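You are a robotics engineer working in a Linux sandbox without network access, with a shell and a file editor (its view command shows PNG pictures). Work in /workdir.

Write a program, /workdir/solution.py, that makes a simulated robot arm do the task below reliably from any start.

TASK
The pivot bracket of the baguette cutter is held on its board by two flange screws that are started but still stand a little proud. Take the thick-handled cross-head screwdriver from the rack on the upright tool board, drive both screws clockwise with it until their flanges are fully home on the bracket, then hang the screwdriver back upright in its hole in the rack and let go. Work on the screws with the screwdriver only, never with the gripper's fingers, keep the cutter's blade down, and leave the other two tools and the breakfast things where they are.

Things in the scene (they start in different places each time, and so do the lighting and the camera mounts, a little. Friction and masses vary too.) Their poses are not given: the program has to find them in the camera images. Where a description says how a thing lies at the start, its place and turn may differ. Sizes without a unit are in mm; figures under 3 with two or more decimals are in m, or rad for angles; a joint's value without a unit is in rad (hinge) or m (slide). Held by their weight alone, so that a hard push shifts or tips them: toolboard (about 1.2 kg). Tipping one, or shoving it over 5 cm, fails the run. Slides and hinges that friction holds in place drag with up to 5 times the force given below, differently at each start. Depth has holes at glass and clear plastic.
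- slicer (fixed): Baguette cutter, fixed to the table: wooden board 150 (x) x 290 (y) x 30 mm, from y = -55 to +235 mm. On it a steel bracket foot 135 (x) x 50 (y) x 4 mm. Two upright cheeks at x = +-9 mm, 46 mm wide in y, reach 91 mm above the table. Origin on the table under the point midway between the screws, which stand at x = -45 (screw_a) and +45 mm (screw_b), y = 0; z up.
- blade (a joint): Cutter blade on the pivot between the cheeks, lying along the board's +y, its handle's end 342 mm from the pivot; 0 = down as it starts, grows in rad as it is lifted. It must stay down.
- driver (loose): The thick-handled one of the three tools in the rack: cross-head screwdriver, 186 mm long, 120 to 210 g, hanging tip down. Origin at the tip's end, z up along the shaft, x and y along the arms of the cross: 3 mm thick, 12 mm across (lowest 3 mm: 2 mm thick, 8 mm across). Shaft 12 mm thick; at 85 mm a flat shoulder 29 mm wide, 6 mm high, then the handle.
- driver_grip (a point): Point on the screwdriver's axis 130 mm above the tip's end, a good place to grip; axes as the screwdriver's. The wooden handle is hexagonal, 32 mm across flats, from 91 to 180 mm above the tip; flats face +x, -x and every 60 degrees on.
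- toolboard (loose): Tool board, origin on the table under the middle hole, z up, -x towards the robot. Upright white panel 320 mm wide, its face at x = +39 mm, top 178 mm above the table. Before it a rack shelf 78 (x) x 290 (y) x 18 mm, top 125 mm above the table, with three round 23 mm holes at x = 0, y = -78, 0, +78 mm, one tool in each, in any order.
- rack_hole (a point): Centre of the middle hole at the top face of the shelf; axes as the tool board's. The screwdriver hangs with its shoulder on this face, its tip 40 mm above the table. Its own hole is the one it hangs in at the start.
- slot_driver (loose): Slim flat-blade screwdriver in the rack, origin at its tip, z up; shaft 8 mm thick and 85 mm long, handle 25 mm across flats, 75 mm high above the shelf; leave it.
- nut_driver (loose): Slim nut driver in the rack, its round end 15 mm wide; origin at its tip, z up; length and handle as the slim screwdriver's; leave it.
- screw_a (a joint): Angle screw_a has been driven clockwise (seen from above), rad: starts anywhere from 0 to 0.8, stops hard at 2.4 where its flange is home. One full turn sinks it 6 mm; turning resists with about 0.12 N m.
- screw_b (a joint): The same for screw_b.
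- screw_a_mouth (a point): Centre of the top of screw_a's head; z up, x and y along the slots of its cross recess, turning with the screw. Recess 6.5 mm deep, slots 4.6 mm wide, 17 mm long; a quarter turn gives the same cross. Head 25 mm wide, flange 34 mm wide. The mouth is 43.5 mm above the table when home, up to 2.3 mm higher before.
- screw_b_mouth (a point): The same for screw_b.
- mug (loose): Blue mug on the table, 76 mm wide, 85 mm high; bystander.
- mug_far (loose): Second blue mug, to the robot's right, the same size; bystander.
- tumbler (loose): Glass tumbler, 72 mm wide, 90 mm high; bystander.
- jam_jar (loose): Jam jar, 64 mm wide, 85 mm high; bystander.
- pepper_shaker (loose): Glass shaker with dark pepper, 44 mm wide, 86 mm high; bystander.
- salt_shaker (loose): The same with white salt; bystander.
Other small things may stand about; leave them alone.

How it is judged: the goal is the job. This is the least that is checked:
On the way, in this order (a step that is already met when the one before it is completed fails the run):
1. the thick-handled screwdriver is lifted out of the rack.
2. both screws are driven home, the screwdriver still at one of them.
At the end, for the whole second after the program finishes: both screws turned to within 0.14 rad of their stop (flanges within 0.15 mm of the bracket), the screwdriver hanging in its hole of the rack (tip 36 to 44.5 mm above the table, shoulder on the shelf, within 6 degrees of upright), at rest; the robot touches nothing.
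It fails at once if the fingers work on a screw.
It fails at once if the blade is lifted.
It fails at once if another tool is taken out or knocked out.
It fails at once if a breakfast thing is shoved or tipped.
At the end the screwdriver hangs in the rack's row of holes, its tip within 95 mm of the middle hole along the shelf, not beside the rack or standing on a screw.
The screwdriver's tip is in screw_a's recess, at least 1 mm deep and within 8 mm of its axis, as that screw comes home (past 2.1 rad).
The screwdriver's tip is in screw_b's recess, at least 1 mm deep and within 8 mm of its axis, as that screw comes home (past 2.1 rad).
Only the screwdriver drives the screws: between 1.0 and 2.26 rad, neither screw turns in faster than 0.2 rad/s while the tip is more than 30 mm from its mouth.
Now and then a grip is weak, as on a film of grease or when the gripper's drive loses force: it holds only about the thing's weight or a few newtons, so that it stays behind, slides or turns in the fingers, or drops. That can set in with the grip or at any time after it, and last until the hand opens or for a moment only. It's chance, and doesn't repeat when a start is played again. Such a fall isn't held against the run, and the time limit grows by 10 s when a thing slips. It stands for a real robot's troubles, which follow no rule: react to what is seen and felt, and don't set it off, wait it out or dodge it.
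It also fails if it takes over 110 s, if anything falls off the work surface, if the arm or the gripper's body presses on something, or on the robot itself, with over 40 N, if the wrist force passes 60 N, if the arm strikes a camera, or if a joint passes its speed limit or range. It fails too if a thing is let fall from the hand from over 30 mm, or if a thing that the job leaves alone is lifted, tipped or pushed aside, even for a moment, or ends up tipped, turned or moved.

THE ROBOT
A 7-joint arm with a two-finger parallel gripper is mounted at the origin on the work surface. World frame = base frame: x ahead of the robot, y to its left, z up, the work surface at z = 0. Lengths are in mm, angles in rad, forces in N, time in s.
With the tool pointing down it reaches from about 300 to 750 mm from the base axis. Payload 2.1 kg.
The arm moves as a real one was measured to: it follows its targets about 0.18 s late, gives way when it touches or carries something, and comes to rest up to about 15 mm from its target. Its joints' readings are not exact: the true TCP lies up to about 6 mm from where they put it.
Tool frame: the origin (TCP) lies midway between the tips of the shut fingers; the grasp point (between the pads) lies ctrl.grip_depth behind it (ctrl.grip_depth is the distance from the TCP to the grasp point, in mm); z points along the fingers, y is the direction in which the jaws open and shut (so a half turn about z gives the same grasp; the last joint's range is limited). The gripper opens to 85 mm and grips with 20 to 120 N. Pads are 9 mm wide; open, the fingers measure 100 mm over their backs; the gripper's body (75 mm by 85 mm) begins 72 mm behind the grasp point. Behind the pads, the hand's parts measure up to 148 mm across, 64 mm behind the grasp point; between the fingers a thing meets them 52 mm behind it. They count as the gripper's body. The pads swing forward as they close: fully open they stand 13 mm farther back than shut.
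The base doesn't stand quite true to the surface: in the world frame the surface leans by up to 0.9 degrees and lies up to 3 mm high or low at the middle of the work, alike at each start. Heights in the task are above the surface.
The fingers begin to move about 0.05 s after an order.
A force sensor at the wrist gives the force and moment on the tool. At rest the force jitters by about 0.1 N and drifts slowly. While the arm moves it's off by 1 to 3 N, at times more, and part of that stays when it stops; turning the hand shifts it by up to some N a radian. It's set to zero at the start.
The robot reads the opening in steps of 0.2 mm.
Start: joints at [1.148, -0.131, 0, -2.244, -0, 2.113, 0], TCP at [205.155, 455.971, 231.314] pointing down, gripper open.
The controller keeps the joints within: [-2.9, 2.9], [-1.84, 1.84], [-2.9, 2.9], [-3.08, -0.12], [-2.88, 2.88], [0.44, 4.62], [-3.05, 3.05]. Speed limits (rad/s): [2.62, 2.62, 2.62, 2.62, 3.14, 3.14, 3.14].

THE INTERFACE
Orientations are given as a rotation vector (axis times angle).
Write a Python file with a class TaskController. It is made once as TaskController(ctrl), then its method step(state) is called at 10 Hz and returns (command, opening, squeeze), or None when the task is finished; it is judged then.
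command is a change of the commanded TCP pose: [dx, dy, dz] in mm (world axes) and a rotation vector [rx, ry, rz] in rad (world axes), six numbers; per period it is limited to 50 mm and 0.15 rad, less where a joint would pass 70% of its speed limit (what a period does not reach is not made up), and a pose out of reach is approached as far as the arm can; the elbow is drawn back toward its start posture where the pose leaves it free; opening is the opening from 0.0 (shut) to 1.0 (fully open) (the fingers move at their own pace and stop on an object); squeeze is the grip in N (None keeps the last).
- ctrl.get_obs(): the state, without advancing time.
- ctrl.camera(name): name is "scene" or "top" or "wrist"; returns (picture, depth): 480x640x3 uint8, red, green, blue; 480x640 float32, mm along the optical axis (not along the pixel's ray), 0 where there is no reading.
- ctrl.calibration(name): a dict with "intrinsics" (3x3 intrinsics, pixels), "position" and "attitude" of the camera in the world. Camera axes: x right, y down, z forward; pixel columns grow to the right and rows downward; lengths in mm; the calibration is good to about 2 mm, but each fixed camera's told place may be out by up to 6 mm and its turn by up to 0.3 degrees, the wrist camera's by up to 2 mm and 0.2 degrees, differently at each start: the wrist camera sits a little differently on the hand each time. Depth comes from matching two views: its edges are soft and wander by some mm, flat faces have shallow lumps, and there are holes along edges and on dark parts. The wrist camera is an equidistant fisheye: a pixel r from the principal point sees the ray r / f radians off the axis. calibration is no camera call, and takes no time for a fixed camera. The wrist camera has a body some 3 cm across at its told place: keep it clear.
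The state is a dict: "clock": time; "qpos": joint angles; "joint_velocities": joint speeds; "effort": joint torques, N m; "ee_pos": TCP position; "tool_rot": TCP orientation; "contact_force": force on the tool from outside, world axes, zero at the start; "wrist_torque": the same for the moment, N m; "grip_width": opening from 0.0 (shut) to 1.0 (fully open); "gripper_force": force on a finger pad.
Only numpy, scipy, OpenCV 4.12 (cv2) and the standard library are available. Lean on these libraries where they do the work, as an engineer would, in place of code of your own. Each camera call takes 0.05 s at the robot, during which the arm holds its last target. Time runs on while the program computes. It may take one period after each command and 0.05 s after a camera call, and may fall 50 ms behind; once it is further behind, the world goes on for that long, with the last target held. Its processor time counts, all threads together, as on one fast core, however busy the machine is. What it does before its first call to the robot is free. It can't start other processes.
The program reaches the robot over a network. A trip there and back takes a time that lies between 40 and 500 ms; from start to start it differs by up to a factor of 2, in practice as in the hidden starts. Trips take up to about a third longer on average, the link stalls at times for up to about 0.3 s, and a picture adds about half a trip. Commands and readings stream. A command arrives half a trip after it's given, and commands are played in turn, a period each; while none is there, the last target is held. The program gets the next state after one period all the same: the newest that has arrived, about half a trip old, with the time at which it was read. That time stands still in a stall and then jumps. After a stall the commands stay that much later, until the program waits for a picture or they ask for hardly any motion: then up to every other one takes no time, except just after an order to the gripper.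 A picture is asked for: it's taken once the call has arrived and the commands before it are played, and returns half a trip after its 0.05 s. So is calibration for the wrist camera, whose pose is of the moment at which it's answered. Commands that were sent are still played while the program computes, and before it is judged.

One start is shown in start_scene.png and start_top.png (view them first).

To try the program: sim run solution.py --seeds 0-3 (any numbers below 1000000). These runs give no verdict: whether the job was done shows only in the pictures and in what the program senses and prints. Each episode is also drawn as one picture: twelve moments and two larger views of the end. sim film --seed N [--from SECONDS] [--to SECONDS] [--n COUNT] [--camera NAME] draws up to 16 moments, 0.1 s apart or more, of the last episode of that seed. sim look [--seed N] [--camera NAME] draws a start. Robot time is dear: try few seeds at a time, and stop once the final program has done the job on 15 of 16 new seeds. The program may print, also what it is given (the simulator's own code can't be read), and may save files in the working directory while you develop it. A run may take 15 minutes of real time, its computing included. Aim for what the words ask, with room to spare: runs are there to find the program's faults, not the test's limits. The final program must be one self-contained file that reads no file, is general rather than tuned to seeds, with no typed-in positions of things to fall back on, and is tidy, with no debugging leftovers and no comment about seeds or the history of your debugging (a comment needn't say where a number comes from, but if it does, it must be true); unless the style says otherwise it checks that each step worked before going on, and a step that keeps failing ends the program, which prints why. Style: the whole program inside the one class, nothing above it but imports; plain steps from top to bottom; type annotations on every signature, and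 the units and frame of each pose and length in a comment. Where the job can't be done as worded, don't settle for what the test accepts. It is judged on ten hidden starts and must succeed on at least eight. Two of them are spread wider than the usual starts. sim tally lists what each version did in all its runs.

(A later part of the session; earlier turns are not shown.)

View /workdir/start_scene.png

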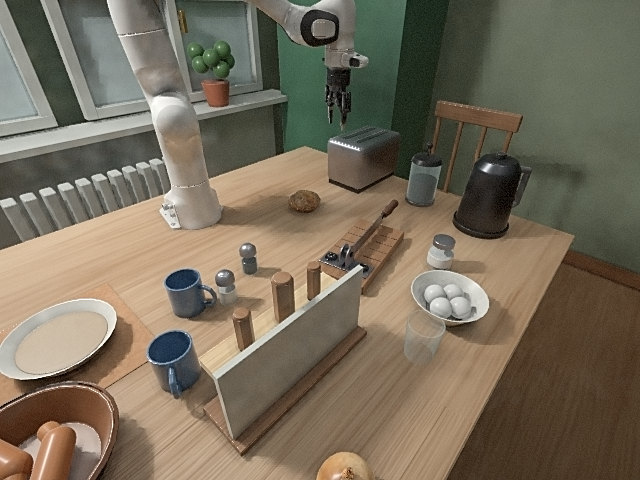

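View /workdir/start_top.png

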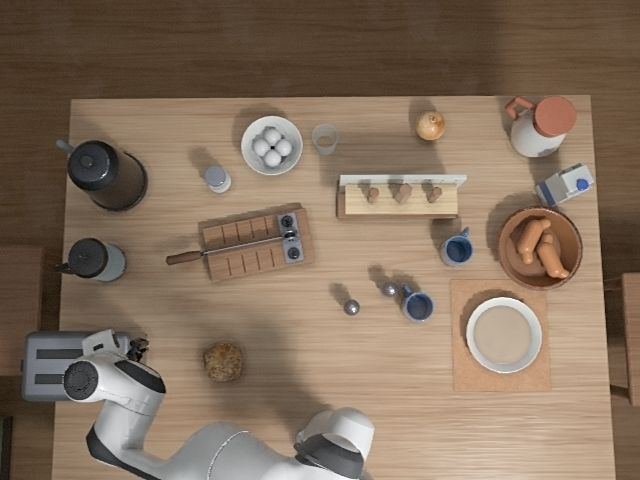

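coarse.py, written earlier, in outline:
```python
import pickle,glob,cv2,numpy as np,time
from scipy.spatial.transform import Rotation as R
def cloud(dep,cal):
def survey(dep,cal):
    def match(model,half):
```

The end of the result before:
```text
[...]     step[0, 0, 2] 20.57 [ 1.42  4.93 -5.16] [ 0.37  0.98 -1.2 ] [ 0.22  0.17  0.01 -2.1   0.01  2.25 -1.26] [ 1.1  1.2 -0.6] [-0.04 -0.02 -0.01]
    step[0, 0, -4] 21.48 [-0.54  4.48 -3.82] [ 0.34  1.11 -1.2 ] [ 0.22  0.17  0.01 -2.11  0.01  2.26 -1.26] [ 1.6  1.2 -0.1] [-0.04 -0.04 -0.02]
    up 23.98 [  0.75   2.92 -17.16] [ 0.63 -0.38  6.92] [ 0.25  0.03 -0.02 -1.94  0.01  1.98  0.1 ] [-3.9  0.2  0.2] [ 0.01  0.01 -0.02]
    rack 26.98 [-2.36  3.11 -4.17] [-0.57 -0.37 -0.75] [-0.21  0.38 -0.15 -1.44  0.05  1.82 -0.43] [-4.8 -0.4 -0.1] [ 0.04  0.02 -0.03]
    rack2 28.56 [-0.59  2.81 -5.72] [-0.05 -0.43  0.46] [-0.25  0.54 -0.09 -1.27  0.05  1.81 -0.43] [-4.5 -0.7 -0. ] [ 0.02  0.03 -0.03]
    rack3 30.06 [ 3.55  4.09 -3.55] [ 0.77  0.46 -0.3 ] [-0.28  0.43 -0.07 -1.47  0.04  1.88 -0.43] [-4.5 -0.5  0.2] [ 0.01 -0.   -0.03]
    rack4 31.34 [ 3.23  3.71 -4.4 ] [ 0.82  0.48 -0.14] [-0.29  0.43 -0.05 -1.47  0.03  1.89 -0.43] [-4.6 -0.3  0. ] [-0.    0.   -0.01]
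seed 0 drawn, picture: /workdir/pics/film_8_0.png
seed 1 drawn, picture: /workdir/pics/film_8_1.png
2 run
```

```bash
cd /workdir; cat > v1.py <<'E'
import pickle,glob,cv2,numpy as np
for k,f in enumerate(sorted(glob.glob('data/p1*.pkl'))):
    log,pics=pickle.load(open(f,'rb'))
    ims=[p[2][0][...,::-1] for p in pics[1:]]
    dep=pics[4][2][1]; dep2=pics[2][2][1]
    col=lambda d:cv2.applyColorMap(np.clip((d-100)/1.2,0,255).astype(np.uint8),cv2.COLORMAP_TURBO)
    ims+= [col(dep),col(dep2)]
    cv2.imwrite(f'pics/w{k}.png',np.vstack([np.hstack(ims[i:i+3]) for i in (0,3,6)]))
E
python3 v1.py; python3 -c "import matplotlib; print(matplotlib.__version__)"
```

View /workdir/pics/w0.png

View /workdir/pics/w1.png

```text
Traceback (most recent call last):
  File "<string>", line 1, in <module>
    import matplotlib; print(matplotlib.__version__)
    ^^^^^^^^^^^^^^^^^
ModuleNotFoundError: No module named 'matplotlib'
```

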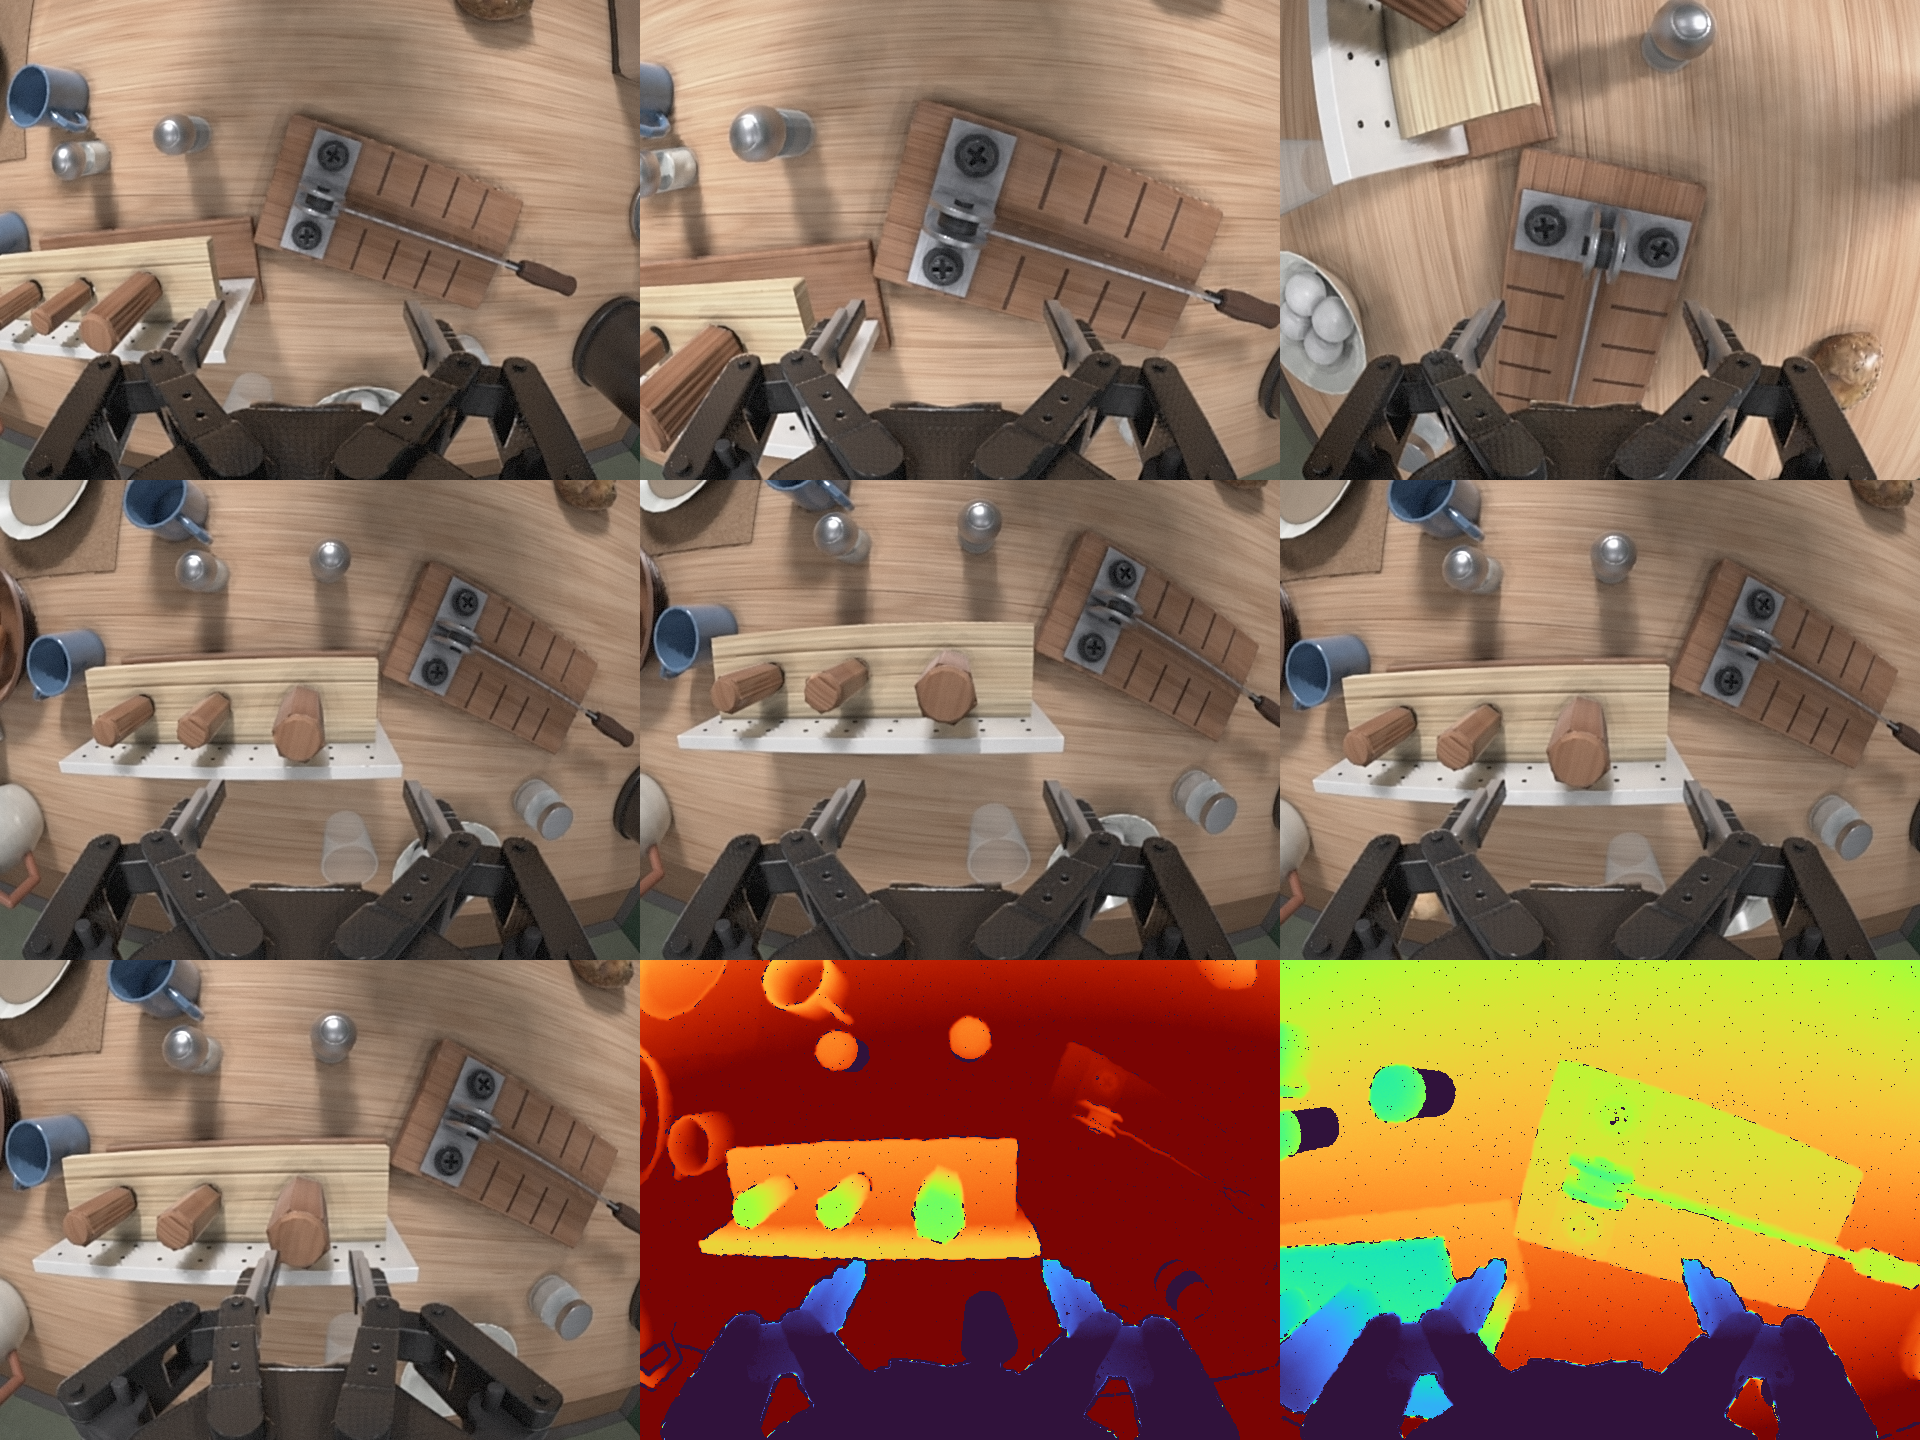

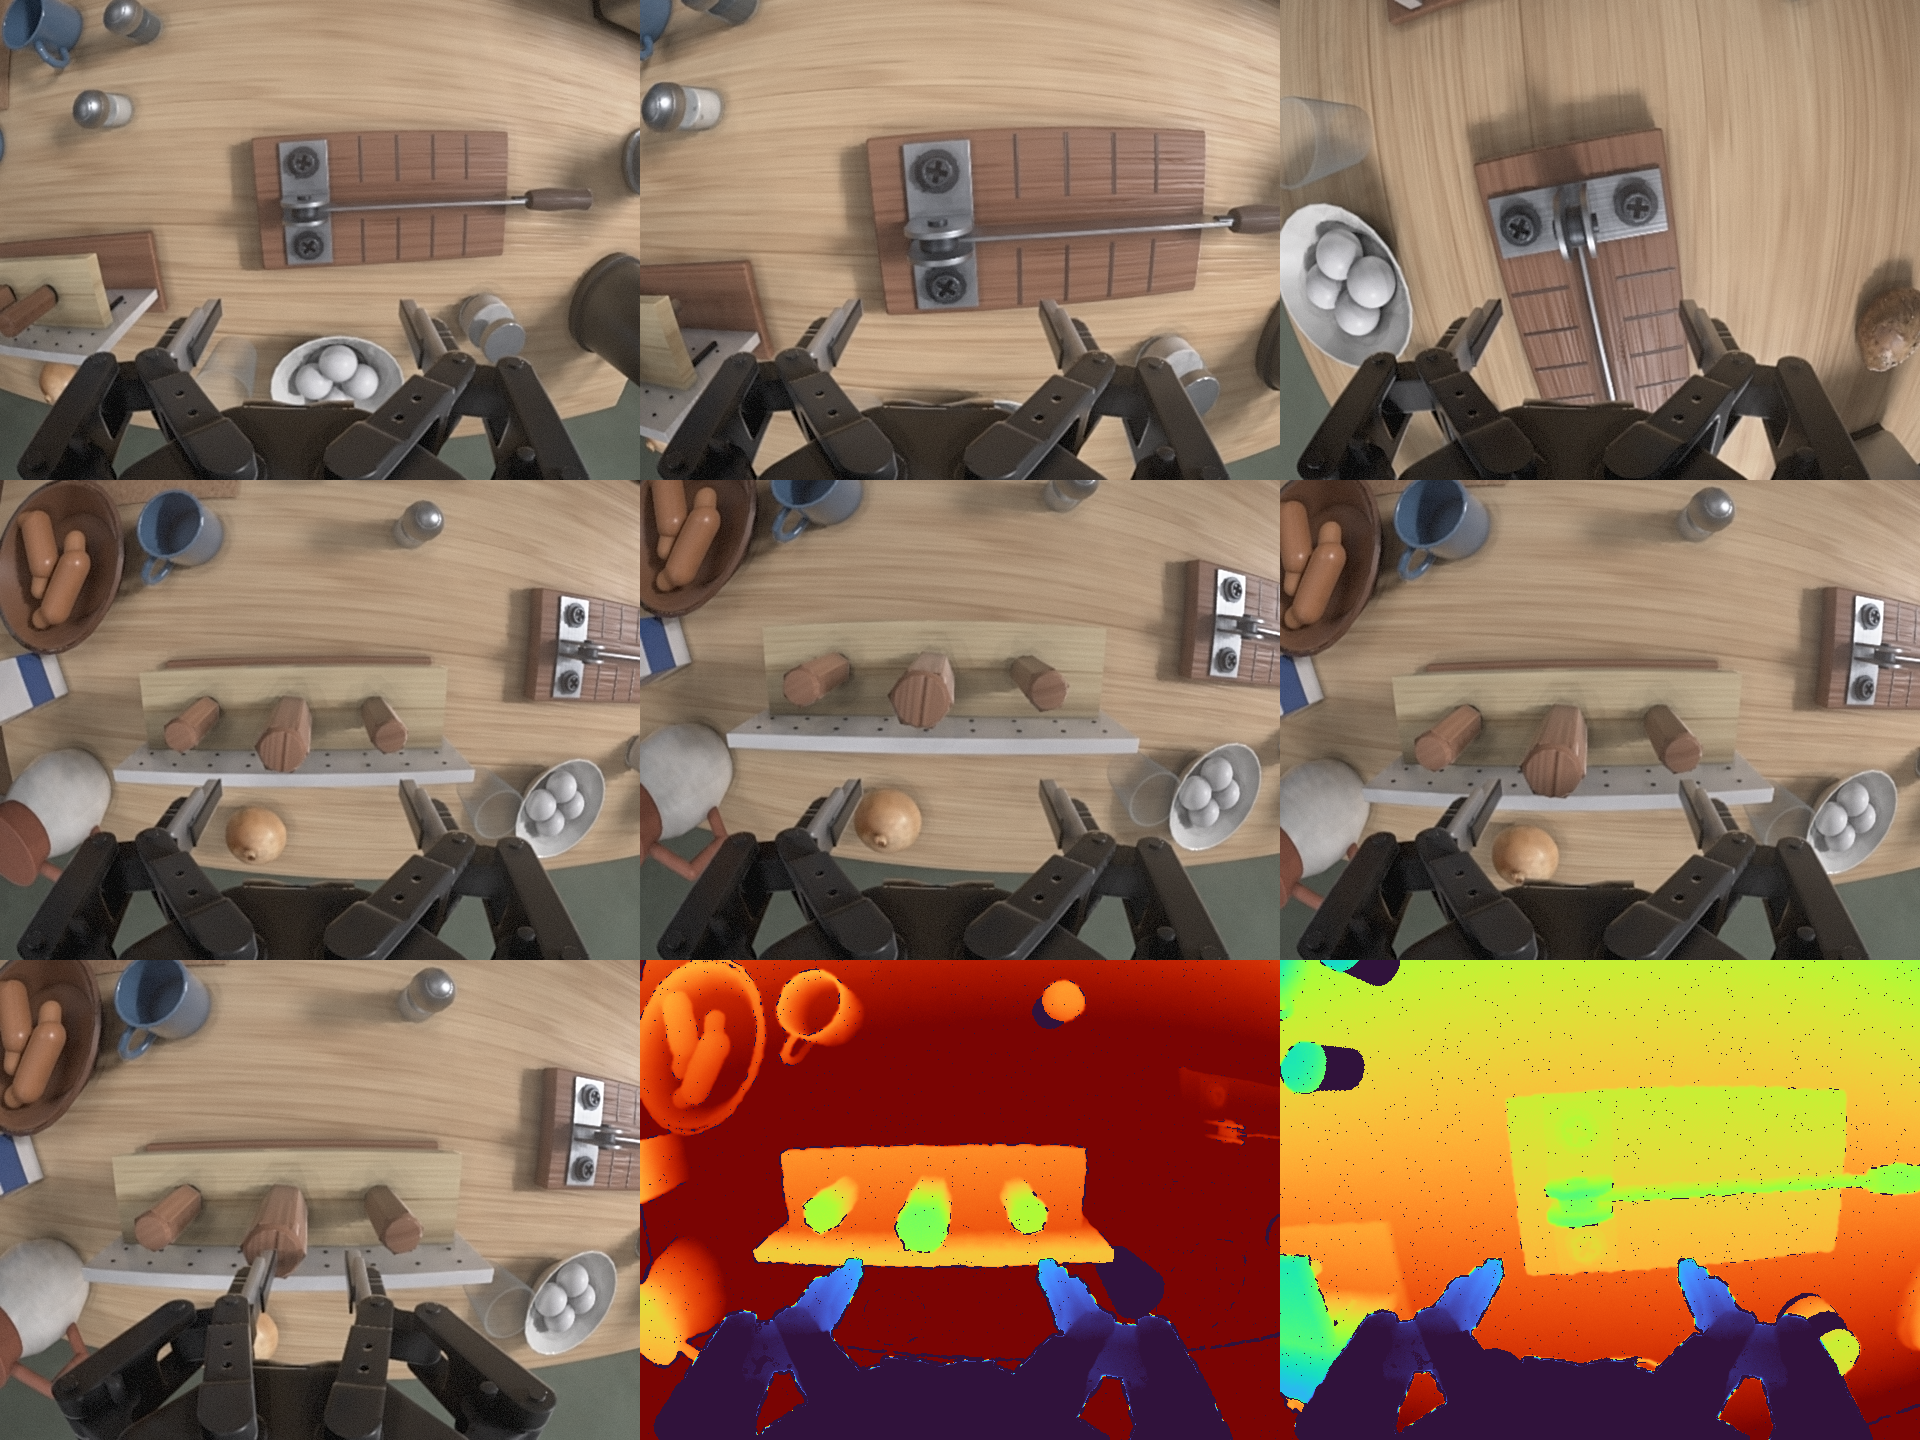

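```bash
cd /workdir; cat > lib.py <<'E'
import pickle,glob,cv2,numpy as np
from scipy.spatial.transform import Rotation as R
def rays(K):
    v,u=np.mgrid[:480,:640];x=(u-K[0,2])/K[0,0];y=(v-K[1,2])/K[1,1];t=np.hypot(x,y)+1e-9
    k=np.tan(t)/t; return np.stack([x*k,y*k,np.ones_like(x)],-1)
def wcloud(dep,cal): return (rays(cal['intrinsics'])*dep[...,None])@R.from_rotvec(cal['attitude']).as_matrix().T+cal['position']
def proj(P,cal):
    Q=(P-cal['position'])@R.from_rotvec(cal['attitude']).as_matrix();K=cal['intrinsics']
    r=np.hypot(Q[...,0],Q[...,1])+1e-9;k=np.arctan2(r,Q[...,2])/r
    return np.stack([K[0,2]+K[0,0]*k*Q[...,0],K[1,2]+K[1,1]*k*Q[...,1]],-1)
def ortho(im,cal,c,half,res):
    g=np.arange(-half,half+1e-6,res);X,Y=np.meshgrid(g,g,indexing='ij')
    uv=proj(np.stack([X+c[0],Y+c[1],0*X+c[2]],-1),cal).astype(np.float32)
    return cv2.remap(im,uv[...,0],uv[...,1],cv2.INTER_CUBIC)
E
cat > v2.py <<'E'
from lib import *
from coarse import survey
rows=[]
for k,f in enumerate(sorted(glob.glob('data/p1*.pkl'))):
    log,pics=pickle.load(open(f,'rb'))
    pl,drv,a,o,yaw=survey(pics[0][2][1],pics[0][3])
    row=[]
    for tag,n,(im,dep),cal,st in pics[4:7]:
        P=wcloud(dep,cal);m=(dep>0)&(np.linalg.norm(P[...,:2]-drv[:2],axis=-1)<35)
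        Q=P[m&(P[...,2]>205)&(P[...,2]<235)]; z=np.percentile(Q[:,2],70); c=Q[Q[:,2]>z-3].mean(0);print(tag,c,z)
        row.append(ortho(im,cal,c-[0,0,5],30,.2)[:300,:300,::-1])
        if tag!='rack2':
          img=np.zeros((300,300,3),np.uint8)
          for p in P[m&(P[...,2]>135)&(P[...,2]<235)]:
            i,j=((p[:2]-c[:2])*5+150).astype(int)
            cv2.circle(img,(j,i),1,cv2.applyColorMap(np.uint8([[(p[2]-130)*2.4]]),cv2.COLORMAP_TURBO)[0,0].tolist(),-1)
          row.append(img)
    rows.append(np.hstack(row)); row=[]
    for tag,n,(im,dep),cal,st in pics[1:4]:
        P=wcloud(dep,cal);m=(dep>0)&(np.linalg.norm(P[...,:2]-o-[0,100],axis=-1)<50)
        z=np.median(P[m][:,2]);print(tag,z)
        row.append(ortho(im,cal,[o[0],o[1],z+13],75,.3)[:500,:500,::-1])
    rows.append(np.hstack(row))
cv2.imwrite('pics/a.png',np.vstack(rows))
np.set_printoptions(precision=3,suppress=True,linewidth=200)
for l in log[30:125]: print(l['tag'],round(l['clock'],2),l['p'].round(1),(l['ee_pos']-l['p']).round(1),l['qpos'],l['contact_force'].round(1),l['wrist_torque'])
E
python3 v2.py
```

View /workdir/pics/a.png

```text
rack 569.0410766601562 -146.3344268798828 93.55487060546875 326.3396911621094 6.216292858123782 93 [547.59677188 -60.70073171 222.18572465]
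cutter 2523.0 [481.19263798  95.48644737] -16.0 0.3458106517791748 [-0.00225664 -0.0069129   1.21294949]
rack [546.3590064  -68.51745344 231.21403998] 231.45734905317238
rack2 [547.17367388 -67.41653803 230.92352604] 231.28093215428225
rack3 [546.02397717 -67.54711479 230.82567981] 231.09557823814905
cut 342.50549259334935
cutlow 63.73145651359462
cutlow2 33.92564771910065
rack 659.218505859375 -228.87355041503906 102.65116119384766 319.56121826171875 4.874944210052492 73 [ 641.71726441 -222.61311609  219.9324131 ]
cutter 2453.0 [552.27808264 128.21923548] 4.0 0.3567352294921875 [-0.00099901 -0.00268383  0.97983787]
rack [ 648.96837491 -241.22801726  231.70302219] 231.9497770225156
rack2 [ 649.64457396 -240.42476265  231.79438397] 232.1371589219975
rack3 [ 648.56271155 -241.39604189  231.70274702] 231.91635822808365
cut 340.5888095333748
cutlow 61.621495282270615
cutlow2 32.29272960031318
cut 3.61 [570.9 129.5 260.2] [-45.8  28.1   2. ] [ 0.593 -0.013 -0.297 -2.024 -0.011  2.009  0.166] [-4.2 -0.4 -1. ] [ 0.013 -0.009 -0.018]
cut 3.71 [572.3 128.2 260. ] [-35.5  19.4   0.5] [ 0.569  0.014 -0.299 -1.998 -0.003  2.009  0.169] [-4.2 -0.4 -0.4] [ 0.006 -0.026 -0.012]
cut 3.8 [572.3 128.2 260. ] [-26.2  11.6  -1. ] [ 0.55   0.036 -0.299 -1.976  0.003  2.009  0.172] [-3.8 -0.4 -0. ] [ 0.013 -0.024 -0.01 ]
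cut 3.92 [572.3 128.2 260. ] [-16.6   3.7  -2.5] [ 0.53   0.059 -0.299 -1.952  0.01   2.009  0.175] [-5.  -0.1 -0.5] [ 0.025 -0.024 -0.016]
cut 3.98 [572.3 128.2 260. ] [-12.3   0.3  -3.2] [ 0.522  0.069 -0.299 -1.941  0.013  2.009  0.177] [-5.  -0.1 -0.2] [ 0.021 -0.019 -0.024]
cut 4.1 [572.3 128.2 260. ] [-7.3 -3.6 -4.1] [ 0.51   0.082 -0.297 -1.928  0.015  2.009  0.179] [-4.8 -0.3 -0.6] [ 0.017 -0.023 -0.008]
cut 4.2 [572.3 128.2 260. ] [-5.4 -4.4 -4.3] [ 0.501  0.087 -0.289 -1.923  0.015  2.009  0.181] [-4.7 -0.6 -0.1] [ 0.035 -0.005 -0.017]
cut 4.31 [572.3 128.2 260. ] [-5.  -3.4 -4.2] [ 0.492  0.088 -0.279 -1.921  0.015  2.009  0.183] [-4.8 -0.3 -0.1] [ 0.048  0.016 -0.015]
cut 4.4 [572.3 128.2 260. ] [-4.9 -2.4 -4. ] [ 0.484  0.088 -0.27  -1.921  0.015  2.009  0.185] [-5.3 -0.1  0. ] [ 0.049  0.021 -0.026]
cut 4.51 [572.3 128.2 260. ] [-4.9 -1.7 -3.9] [ 0.475  0.088 -0.259 -1.92   0.015  2.009  0.187] [-5.1 -0.4 -0.3] [ 0.05   0.021 -0.028]
cutlow 4.61 [572.3 128.2 253.9] [-4.9 -1.6  2.2] [ 0.466  0.088 -0.25  -1.92   0.015  2.009  0.187] [-5.1 -0.3 -0.3] [ 0.054  0.011 -0.019]
cutlow 5.14 [572.3 128.2 238.2] [-4.9 -1.3 17.7] [ 0.437  0.088 -0.221 -1.92   0.015  2.009  0.188] [-4.9 -0.5  0.1] [ 0.034  0.014 -0.018]
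cutlow 5.23 [572.3 128.2 216.7] [-4.9 -1.2 39.2] [ 0.437  0.088 -0.221 -1.92   0.015  2.009  0.188] [-5.1 -0.1  0.2] [ 0.033  0.01  -0.023]
cutlow 5.34 [572.3 128.2 193.3] [-4.9 -1.2 62.5] [ 0.436  0.088 -0.22  -1.92   0.015  2.009  0.188] [-5.1 -0.3  0.3] [ 0.043 -0.002 -0.023]
cutlow 5.42 [572.3 128.2 171.8] [-5.1 -1.2 82.8] [ 0.432  0.09  -0.216 -1.92   0.015  2.009  0.188] [-5.2 -0.5  0.5] [ 0.038  0.01  -0.024]
cutlow 5.54 [572.3 128.2 156.1] [-3.9 -1.3 90.8] [ 0.424  0.101 -0.208 -1.925  0.015  2.022  0.188] [-4.  -0.2  1.9] [ 0.048  0.002 -0.028]
cutlow 5.65 [572.3 128.2 150. ] [-1.8 -1.5 79.2] [ 0.416  0.121 -0.2   -1.946  0.015  2.064  0.188] [-4.3  0.   0.2] [ 0.041 -0.01  -0.026]
cutlow 5.74 [572.3 128.2 150. ] [-0.8 -1.5 57.7] [ 0.409  0.144 -0.193 -1.972  0.018  2.113  0.188] [-5.1  0.3  0.4] [ 0.054 -0.022 -0.022]
cutlow 5.83 [572.3 128.2 150. ] [-0.7 -1.5 34.5] [ 0.402  0.172 -0.186 -1.997  0.021  2.162  0.188] [-4.6 -0.  -0.2] [ 0.071 -0.023 -0.018]
cutlow 5.92 [572.3 128.2 150. ] [-1.2 -1.7 14. ] [ 0.396  0.199 -0.179 -2.016  0.024  2.204  0.188] [-5.5  0.5 -1.8] [ 0.072 -0.006 -0.014]
cutlow 6.03 [572.3 128.2 150. ] [-1.8 -2.  -1. ] [ 0.389  0.221 -0.172 -2.027  0.026  2.232  0.188] [-4.6 -0.3 -1.5] [ 0.071 -0.008 -0.029]
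cutlow 6.14 [572.3 128.2 150. ] [-1.9 -2.1 -6.7] [ 0.382  0.23  -0.165 -2.03   0.026  2.241  0.188] [-5.   0.1 -0.9] [ 0.071 -0.014 -0.028]
cutlow 6.24 [572.3 128.2 150. ] [-1.6 -2.  -6.4] [ 0.377  0.229 -0.159 -2.03   0.026  2.241  0.188] [-5.1 -0.   0.3] [ 0.064 -0.022 -0.022]
cutlow 6.33 [572.3 128.2 150. ] [-1.5 -1.9 -6.2] [ 0.372  0.229 -0.155 -2.03   0.026  2.242  0.188] [-5.5  0.3 -0.1] [ 0.055 -0.015 -0.018]
cutlow 6.43 [572.3 128.2 150. ] [-1.5 -1.8 -6.2] [ 0.367  0.229 -0.15  -2.03   0.026  2.242  0.188] [-5.   0.4  0.2] [ 0.058 -0.003 -0.019]
cutlow2 6.53 [572.2 128.2 150. ] [-1.4 -1.6 -6.3] [ 0.362  0.229 -0.145 -2.03   0.026  2.242  0.188] [-5.1  0.1 -0.1] [ 0.06  -0.019 -0.027]
cutlow2 7.04 [571.9 128.2 150. ] [-1.3 -0.8 -6.5] [ 0.346  0.228 -0.129 -2.03   0.026  2.242  0.188] [-4.7  0.1  0.1] [ 0.059 -0.015 -0.02 ]
cutlow2 7.12 [571.5 128.2 150. ] [-0.8 -0.8 -6.5] [ 0.346  0.228 -0.128 -2.03   0.026  2.242  0.188] [-5.   0.1  0.2] [ 0.05  -0.017 -0.024]
cutlow2 7.22 [570.9 128.2 150. ] [-0.3 -0.7 -6.5] [ 0.346  0.228 -0.128 -2.03   0.026  2.242  0.188] [-4.7  0.3  0.2] [ 0.055 -0.013 -0.024]
cutlow2 7.35 [570.2 128.2 150. ] [ 0.3 -0.1 -6.5] [ 0.342  0.228 -0.123 -2.03   0.026  2.242  0.188] [-5.1 -0.5  0.2] [ 0.039 -0.019 -0.028]
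cutlow2 7.46 [569.4 128.2 150. ] [ 0.9  1.  -6.4] [ 0.338  0.228 -0.117 -2.03   0.026  2.242  0.185] [-4.9 -0.3  0.4] [ 0.051 -0.016 -0.032]
cutlow2 7.56 [568.5 128.2 150. ] [ 1.6  2.1 -6.4] [ 0.332  0.228 -0.11  -2.03   0.026  2.242  0.163] [-4.9 -0.5  0. ] [ 0.054 -0.008 -0.026]
cutlow2 7.63 [567.4 128.2 150. ] [ 2.5  2.7 -6.3] [ 0.328  0.227 -0.105 -2.03   0.026  2.242  0.137] [-4.4 -0.3 -0. ] [ 0.054 -0.005 -0.031]
cutlow2 7.74 [566.4 128.2 150. ] [ 3.5  3.1 -6.1] [ 0.32   0.227 -0.096 -2.03   0.026  2.242  0.086] [-4.3 -0.8  0.9] [ 0.04  -0.019 -0.027]
cutlow2 7.85 [565.2 128.2 150. ] [ 4.7  3.3 -5.8] [ 0.311  0.226 -0.088 -2.03   0.026  2.242  0.024] [-4.5 -0.1 -0. ] [ 0.041 -0.005 -0.015]
cutlow2 7.94 [564.1 128.2 150. ] [ 5.8  3.6 -5.6] [ 0.303  0.226 -0.08  -2.03   0.026  2.242 -0.036] [-3.4 -1.   0.6] [ 0.028 -0.008 -0.022]
cutlow2 8.05 [562.9 128.2 150. ] [ 6.9  4.1 -5.4] [ 0.294  0.225 -0.07  -2.03   0.026  2.242 -0.114] [-4.  -0.1 -0.2] [ 0.023 -0.017 -0.005]
cutlow2 8.15 [561.7 128.2 150. ] [ 7.4  4.6 -5.3] [ 0.286  0.224 -0.062 -2.032  0.026  2.242 -0.188] [-2.8 -0.9  0.2] [ 0.018 -0.012 -0.003]
cutlow2 8.25 [560.5 128.2 150. ] [ 7.5  5.  -5.3] [ 0.278  0.221 -0.053 -2.035  0.025  2.242 -0.268] [-3.4 -0.6 -0.1] [ 0.016 -0.006 -0.007]
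cutlow2 8.35 [559.3 128.2 150. ] [ 7.3  5.1 -5.3] [ 0.27   0.218 -0.044 -2.038  0.024  2.242 -0.352] [-2.9 -0.9 -0.1] [0.007 0.002 0.001]
cutlow2 8.46 [558.2 128.2 150. ] [ 7.   5.2 -5.3] [ 0.261  0.215 -0.035 -2.043  0.023  2.242 -0.445] [-1.9 -0.7 -0.2] [-0.003 -0.006  0.005]
cutlow2 8.52 [557.1 128.2 150. ] [ 7.3  5.2 -5.2] [ 0.257  0.213 -0.03  -2.045  0.022  2.243 -0.496] [-2.1 -0.5 -0. ] [-0.011 -0.005  0.   ]
cutlow2 8.66 [556.1 128.2 150. ] [ 6.4  5.2 -5.2] [ 0.247  0.208 -0.019 -2.051  0.02   2.244 -0.62 ] [-1.4 -0.5 -0.5] [-0.016 -0.01  -0.004]
cutlow2 8.75 [555.2 128.2 150. ] [ 6.2  5.3 -5.1] [ 0.241  0.206 -0.012 -2.055  0.018  2.245 -0.699] [-0.4 -0.3 -0.1] [-0.009 -0.009  0.005]
cutlow2 8.83 [554.4 128.2 150. ] [ 6.   5.3 -5.2] [ 0.236  0.203 -0.007 -2.059  0.017  2.245 -0.769] [-0.4 -0.6  0. ] [-0.018 -0.013 -0.001]
cutlow2 8.95 [553.7 128.2 150. ] [ 5.3  5.4 -5.2] [ 0.229  0.2    0.001 -2.064  0.016  2.246 -0.863] [-0.3  0.1 -0.6] [-0.031 -0.021  0.004]
cutlow2 9.06 [553.1 128.2 150. ] [ 4.7  5.4 -5.2] [ 0.224  0.197  0.006 -2.068  0.015  2.247 -0.942] [ 0.9 -0.  -0.4] [-0.03  -0.02   0.006]
cutlow2 9.15 [552.6 128.2 150. ] [ 4.2  5.5 -5.2] [ 0.22   0.194  0.011 -2.071  0.014  2.248 -1.005] [0.8 0.2 0.4] [-0.031 -0.023 -0.014]
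cutlow2 9.22 [552.4 128.2 150. ] [ 3.7  5.5 -5.2] [ 0.218  0.193  0.014 -2.073  0.014  2.248 -1.052] [1.3 0.8 0. ] [-0.033 -0.026 -0.002]
cutlow2 9.35 [552.3 128.2 150. ] [ 2.7  5.5 -5.2] [ 0.214  0.19   0.018 -2.077  0.013  2.249 -1.122] [0.7 0.5 0. ] [-0.027 -0.029 -0.012]
cutlow2 9.45 [552.3 128.2 150. ] [ 2.   5.6 -5.2] [ 0.212  0.188  0.02  -2.079  0.012  2.249 -1.169] [ 1.   0.9 -0.1] [-0.043 -0.027 -0.013]
cutlow2 9.53 [552.3 128.2 150. ] [ 1.5  5.6 -5.2] [ 0.211  0.187  0.021 -2.081  0.012  2.25  -1.2  ] [ 0.8  1.2 -0.2] [-0.04  -0.022 -0.007]
cutlow2 9.64 [552.3 128.2 150. ] [ 1.   5.6 -5.2] [ 0.211  0.186  0.022 -2.083  0.012  2.25  -1.228] [ 1.3  1.  -0.1] [-0.046 -0.039 -0.01 ]
cutlow2 9.75 [552.3 128.2 150. ] [ 0.7  5.6 -5.2] [ 0.211  0.185  0.022 -2.083  0.011  2.25  -1.243] [1.3 1.3 0.4] [-0.04  -0.029 -0.007]
cutlow2 9.85 [552.3 128.2 150. ] [ 0.6  5.5 -5.1] [ 0.211  0.185  0.022 -2.084  0.011  2.25  -1.248] [0.9 1.2 0.2] [-0.046 -0.028 -0.01 ]
cutlow2 9.96 [552.3 128.2 150. ] [ 0.6  5.5 -5.2] [ 0.211  0.185  0.022 -2.084  0.011  2.25  -1.25 ] [0.9 1.1 0.1] [-0.043 -0.041 -0.005]
cutlow2 10.05 [552.3 128.2 150. ] [ 0.6  5.5 -5.2] [ 0.211  0.185  0.022 -2.084  0.011  2.25  -1.251] [1.  1.3 0. ] [-0.045 -0.031 -0.014]
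cutlow2 10.15 [552.3 128.2 150. ] [ 0.6  5.5 -5.2] [ 0.211  0.185  0.022 -2.084  0.011  2.25  -1.251] [ 1.1  1.2 -0.2] [-0.045 -0.036 -0.005]
step[1, 0, 0] 10.24 [553.3 128.2 150. ] [-0.4  5.5 -5.2] [ 0.211  0.185  0.022 -2.084  0.011  2.25  -1.252] [ 1.1  1.1 -0. ] [-0.05  -0.032 -0.015]
step[1, 0, 0] 10.77 [553.3 128.2 150. ] [-0.4  5.5 -5.2] [ 0.211  0.185  0.022 -2.084  0.011  2.25  -1.252] [ 1.3  1.  -0.2] [-0.047 -0.037 -0.009]
step[1, 0, 0] 10.88 [553.3 128.2 150. ] [-0.4  5.5 -5.2] [ 0.211  0.185  0.022 -2.084  0.011  2.25  -1.252] [1.4 1.  0. ] [-0.047 -0.031 -0.017]
step[1, 0, 0] 10.97 [553.3 128.2 150. ] [-0.4  5.5 -5.2] [ 0.211  0.185  0.022 -2.084  0.011  2.25  -1.252] [ 1.1  1.2 -0. ] [-0.039 -0.032 -0.005]
step[1, 0, 0] 11.08 [553.3 128.2 150. ] [-0.3  5.5 -5.2] [ 0.211  0.185  0.022 -2.084  0.011  2.251 -1.252] [1.  1.3 0.2] [-0.048 -0.032 -0.004]
step[1, 0, 0] 11.17 [553.3 128.2 150. ] [-0.3  5.5 -5.1] [ 0.211  0.185  0.022 -2.084  0.011  2.251 -1.252] [ 1.5  1.  -0.1] [-0.059 -0.027 -0.016]
step[1, 0, 0] 11.27 [553.3 128.2 150. ] [-0.3  5.5 -5.1] [ 0.211  0.185  0.022 -2.084  0.011  2.251 -1.252] [ 1.2  1.2 -0.3] [-0.047 -0.03  -0.001]
step[1, 0, 0] 11.38 [553.3 128.2 150. ] [-0.3  5.6 -5.1] [ 0.211  0.185  0.022 -2.084  0.011  2.251 -1.252] [ 1.4  1.1 -0.1] [-0.042 -0.032 -0.016]
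step[1, 0, 0] 11.47 [553.3 128.2 150. ] [-0.3  5.5 -5.1] [ 0.211  0.185  0.022 -2.084  0.011  2.251 -1.252] [ 1.4  1.2 -0.2] [-0.043 -0.029 -0.015]
step[1, 0, 0] 11.57 [554.3 128.2 150. ] [-1.3  5.5 -5.1] [ 0.211  0.185  0.022 -2.084  0.011  2.251 -1.252] [ 1.2  1.1 -0.5] [-0.041 -0.038 -0.011]
step[1, 0, 0] 11.68 [554.3 128.2 150. ] [-1.3  5.5 -5.1] [ 0.211  0.185  0.022 -2.084  0.011  2.251 -1.252] [ 1.3  1.  -0.3] [-0.047 -0.03  -0.01 ]
step[1, 0, 0] 11.78 [554.3 128.2 150. ] [-1.3  5.6 -5.1] [ 0.211  0.185  0.022 -2.084  0.011  2.251 -1.253] [ 1.4  1.3 -0.2] [-0.049 -0.034 -0.013]
step[1, 0, 0] 11.88 [554.3 128.2 150. ] [-1.3  5.5 -5.1] [ 0.211  0.185  0.022 -2.084  0.011  2.251 -1.253] [ 1.3  1.1 -0.2] [-0.044 -0.029 -0.015]
step[1, 0, 0] 11.97 [554.3 128.2 150. ] [-1.2  5.6 -5.1] [ 0.211  0.185  0.022 -2.084  0.011  2.251 -1.253] [ 1.4  1.  -0.2] [-0.048 -0.034 -0.015]
step[1, 0, 0] 12.08 [554.3 128.2 150. ] [-1.2  5.6 -5.1] [ 0.211  0.185  0.022 -2.084  0.011  2.251 -1.253] [ 1.4  0.8 -0.2] [-0.047 -0.028 -0.01 ]
step[1, 0, 0] 12.15 [554.3 128.2 150. ] [-1.2  5.6 -5.1] [ 0.211  0.185  0.022 -2.084  0.011  2.251 -1.253] [ 1.2  1.1 -0.3] [-0.056 -0.036 -0.014]
step[1, 0, 0] 12.28 [554.3 128.2 150. ] [-1.2  5.6 -5.1] [ 0.211  0.185  0.022 -2.084  0.011  2.251 -1.253] [ 1.3  0.9 -0.2] [-0.049 -0.035 -0.017]
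step[1, 0, 0] 12.38 [554.3 128.2 150. ] [-1.2  5.6 -5.1] [ 0.211  0.185  0.022 -2.084  0.011  2.251 -1.253] [ 1.3  1.  -0.2] [-0.046 -0.03  -0.01 ]
step[2, 0, 0] 12.47 [556.3 128.2 150. ] [-3.2  5.6 -5.1] [ 0.211  0.185  0.022 -2.084  0.011  2.251 -1.253] [ 1.3  1.  -0. ] [-0.043 -0.027 -0.017]
step[2, 0, 0] 12.57 [556.3 128.2 150. ] [-3.2  5.6 -5.1] [ 0.211  0.185  0.022 -2.084  0.011  2.251 -1.253] [ 1.4  1.  -0.1] [-0.053 -0.027 -0.008]
step[2, 0, 0] 12.68 [556.3 128.2 150. ] [-3.2  5.6 -5.1] [ 0.211  0.185  0.022 -2.084  0.011  2.251 -1.253] [1.5 1.1 0. ] [-0.05  -0.028 -0.013]
step[2, 0, 0] 12.76 [556.3 128.2 150. ] [-3.2  5.6 -5.1] [ 0.211  0.185  0.022 -2.084  0.011  2.251 -1.253] [ 1.2  1.3 -0. ] [-0.044 -0.03  -0.012]
step[2, 0, 0] 12.88 [556.3 128.2 150. ] [-3.   5.5 -5.1] [ 0.211  0.185  0.022 -2.084  0.011  2.252 -1.253] [ 1.4  1.3 -0.2] [-0.047 -0.03  -0.024]
step[2, 0, 0] 12.97 [556.3 128.2 150. ] [-2.9  5.4 -5.1] [ 0.211  0.185  0.022 -2.084  0.011  2.252 -1.254] [ 1.4  1.2 -0.1] [-0.05  -0.03  -0.018]
step[2, 0, 0] 13.07 [556.3 128.2 150. ] [-2.9  5.3 -5.1] [ 0.211  0.185  0.021 -2.084  0.011  2.252 -1.254] [1.2 1.3 0. ] [-0.051 -0.032 -0.014]
step[2, 0, 0] 13.17 [556.3 128.2 150. ] [-2.9  5.2 -5.1] [ 0.211  0.185  0.021 -2.084  0.011  2.252 -1.254] [1.2 1.3 0.1] [-0.041 -0.03  -0.015]
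step[2, 0, 0] 13.27 [556.3 128.2 150. ] [-2.8  5.1 -5.1] [ 0.211  0.185  0.021 -2.084  0.011  2.252 -1.254] [ 1.4  1.3 -0.1] [-0.047 -0.036 -0.025]
step[-2, 0, 0] 13.38 [554.3 128.2 150. ] [-0.8  5.  -5.1] [ 0.211  0.185  0.021 -2.084  0.011  2.252 -1.254] [1.3 1.3 0.1] [-0.051 -0.029 -0.008]
step[-2, 0, 0] 13.46 [554.3 128.2 150. ] [-0.8  5.  -5.1] [ 0.211  0.185  0.021 -2.084  0.011  2.252 -1.254] [1.5 1.2 0. ] [-0.038 -0.037 -0.016]
step[-2, 0, 0] 13.57 [554.3 128.2 150. ] [-0.8  4.9 -5. ] [ 0.211  0.185  0.021 -2.084  0.011  2.252 -1.254] [1.4 1.1 0.1] [-0.042 -0.039 -0.01 ]
step[-2, 0, 0] 13.67 [554.3 128.2 150. ] [-0.8  4.9 -5.1] [ 0.211  0.185  0.021 -2.084  0.011  2.252 -1.254] [1.5 1.1 0.1] [-0.057 -0.034 -0.011]
step[-2, 0, 0] 13.78 [554.3 128.2 150. ] [-0.8  4.9 -5.1] [ 0.211  0.185  0.021 -2.084  0.011  2.252 -1.254] [ 1.3  1.2 -0. ] [-0.043 -0.03  -0.018]
step[-2, 0, 0] 13.86 [554.3 128.2 150. ] [-0.8  4.9 -5. ] [ 0.211  0.185  0.021 -2.084  0.011  2.252 -1.254] [ 1.4  1.4 -0.2] [-0.049 -0.031 -0.011]
step[-2, 0, 0] 13.97 [554.3 128.2 150. ] [-0.8  4.9 -5.1] [ 0.211  0.185  0.021 -2.084  0.011  2.252 -1.254] [1.7 0.9 0.1] [-0.045 -0.024 -0.015]
step[-2, 0, 0] 14.07 [554.3 128.2 150. ] [-0.8  4.9 -5.1] [ 0.211  0.185  0.021 -2.084  0.011  2.252 -1.254] [1.4 1.4 0.1] [-0.04  -0.03  -0.023]
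step[-2, 0, 0] 14.16 [554.3 128.2 150. ] [-0.8  4.9 -5. ] [ 0.211  0.185  0.021 -2.084  0.011  2.252 -1.254] [1.4 1.3 0. ] [-0.035 -0.033 -0.017]
step[-2, 0, 0] 14.28 [552.3 128.2 150. ] [ 1.2  4.9 -5.1] [ 0.211  0.185  0.021 -2.084  0.011  2.252 -1.254] [ 1.4  1.3 -0.2] [-0.04  -0.026 -0.019]
```

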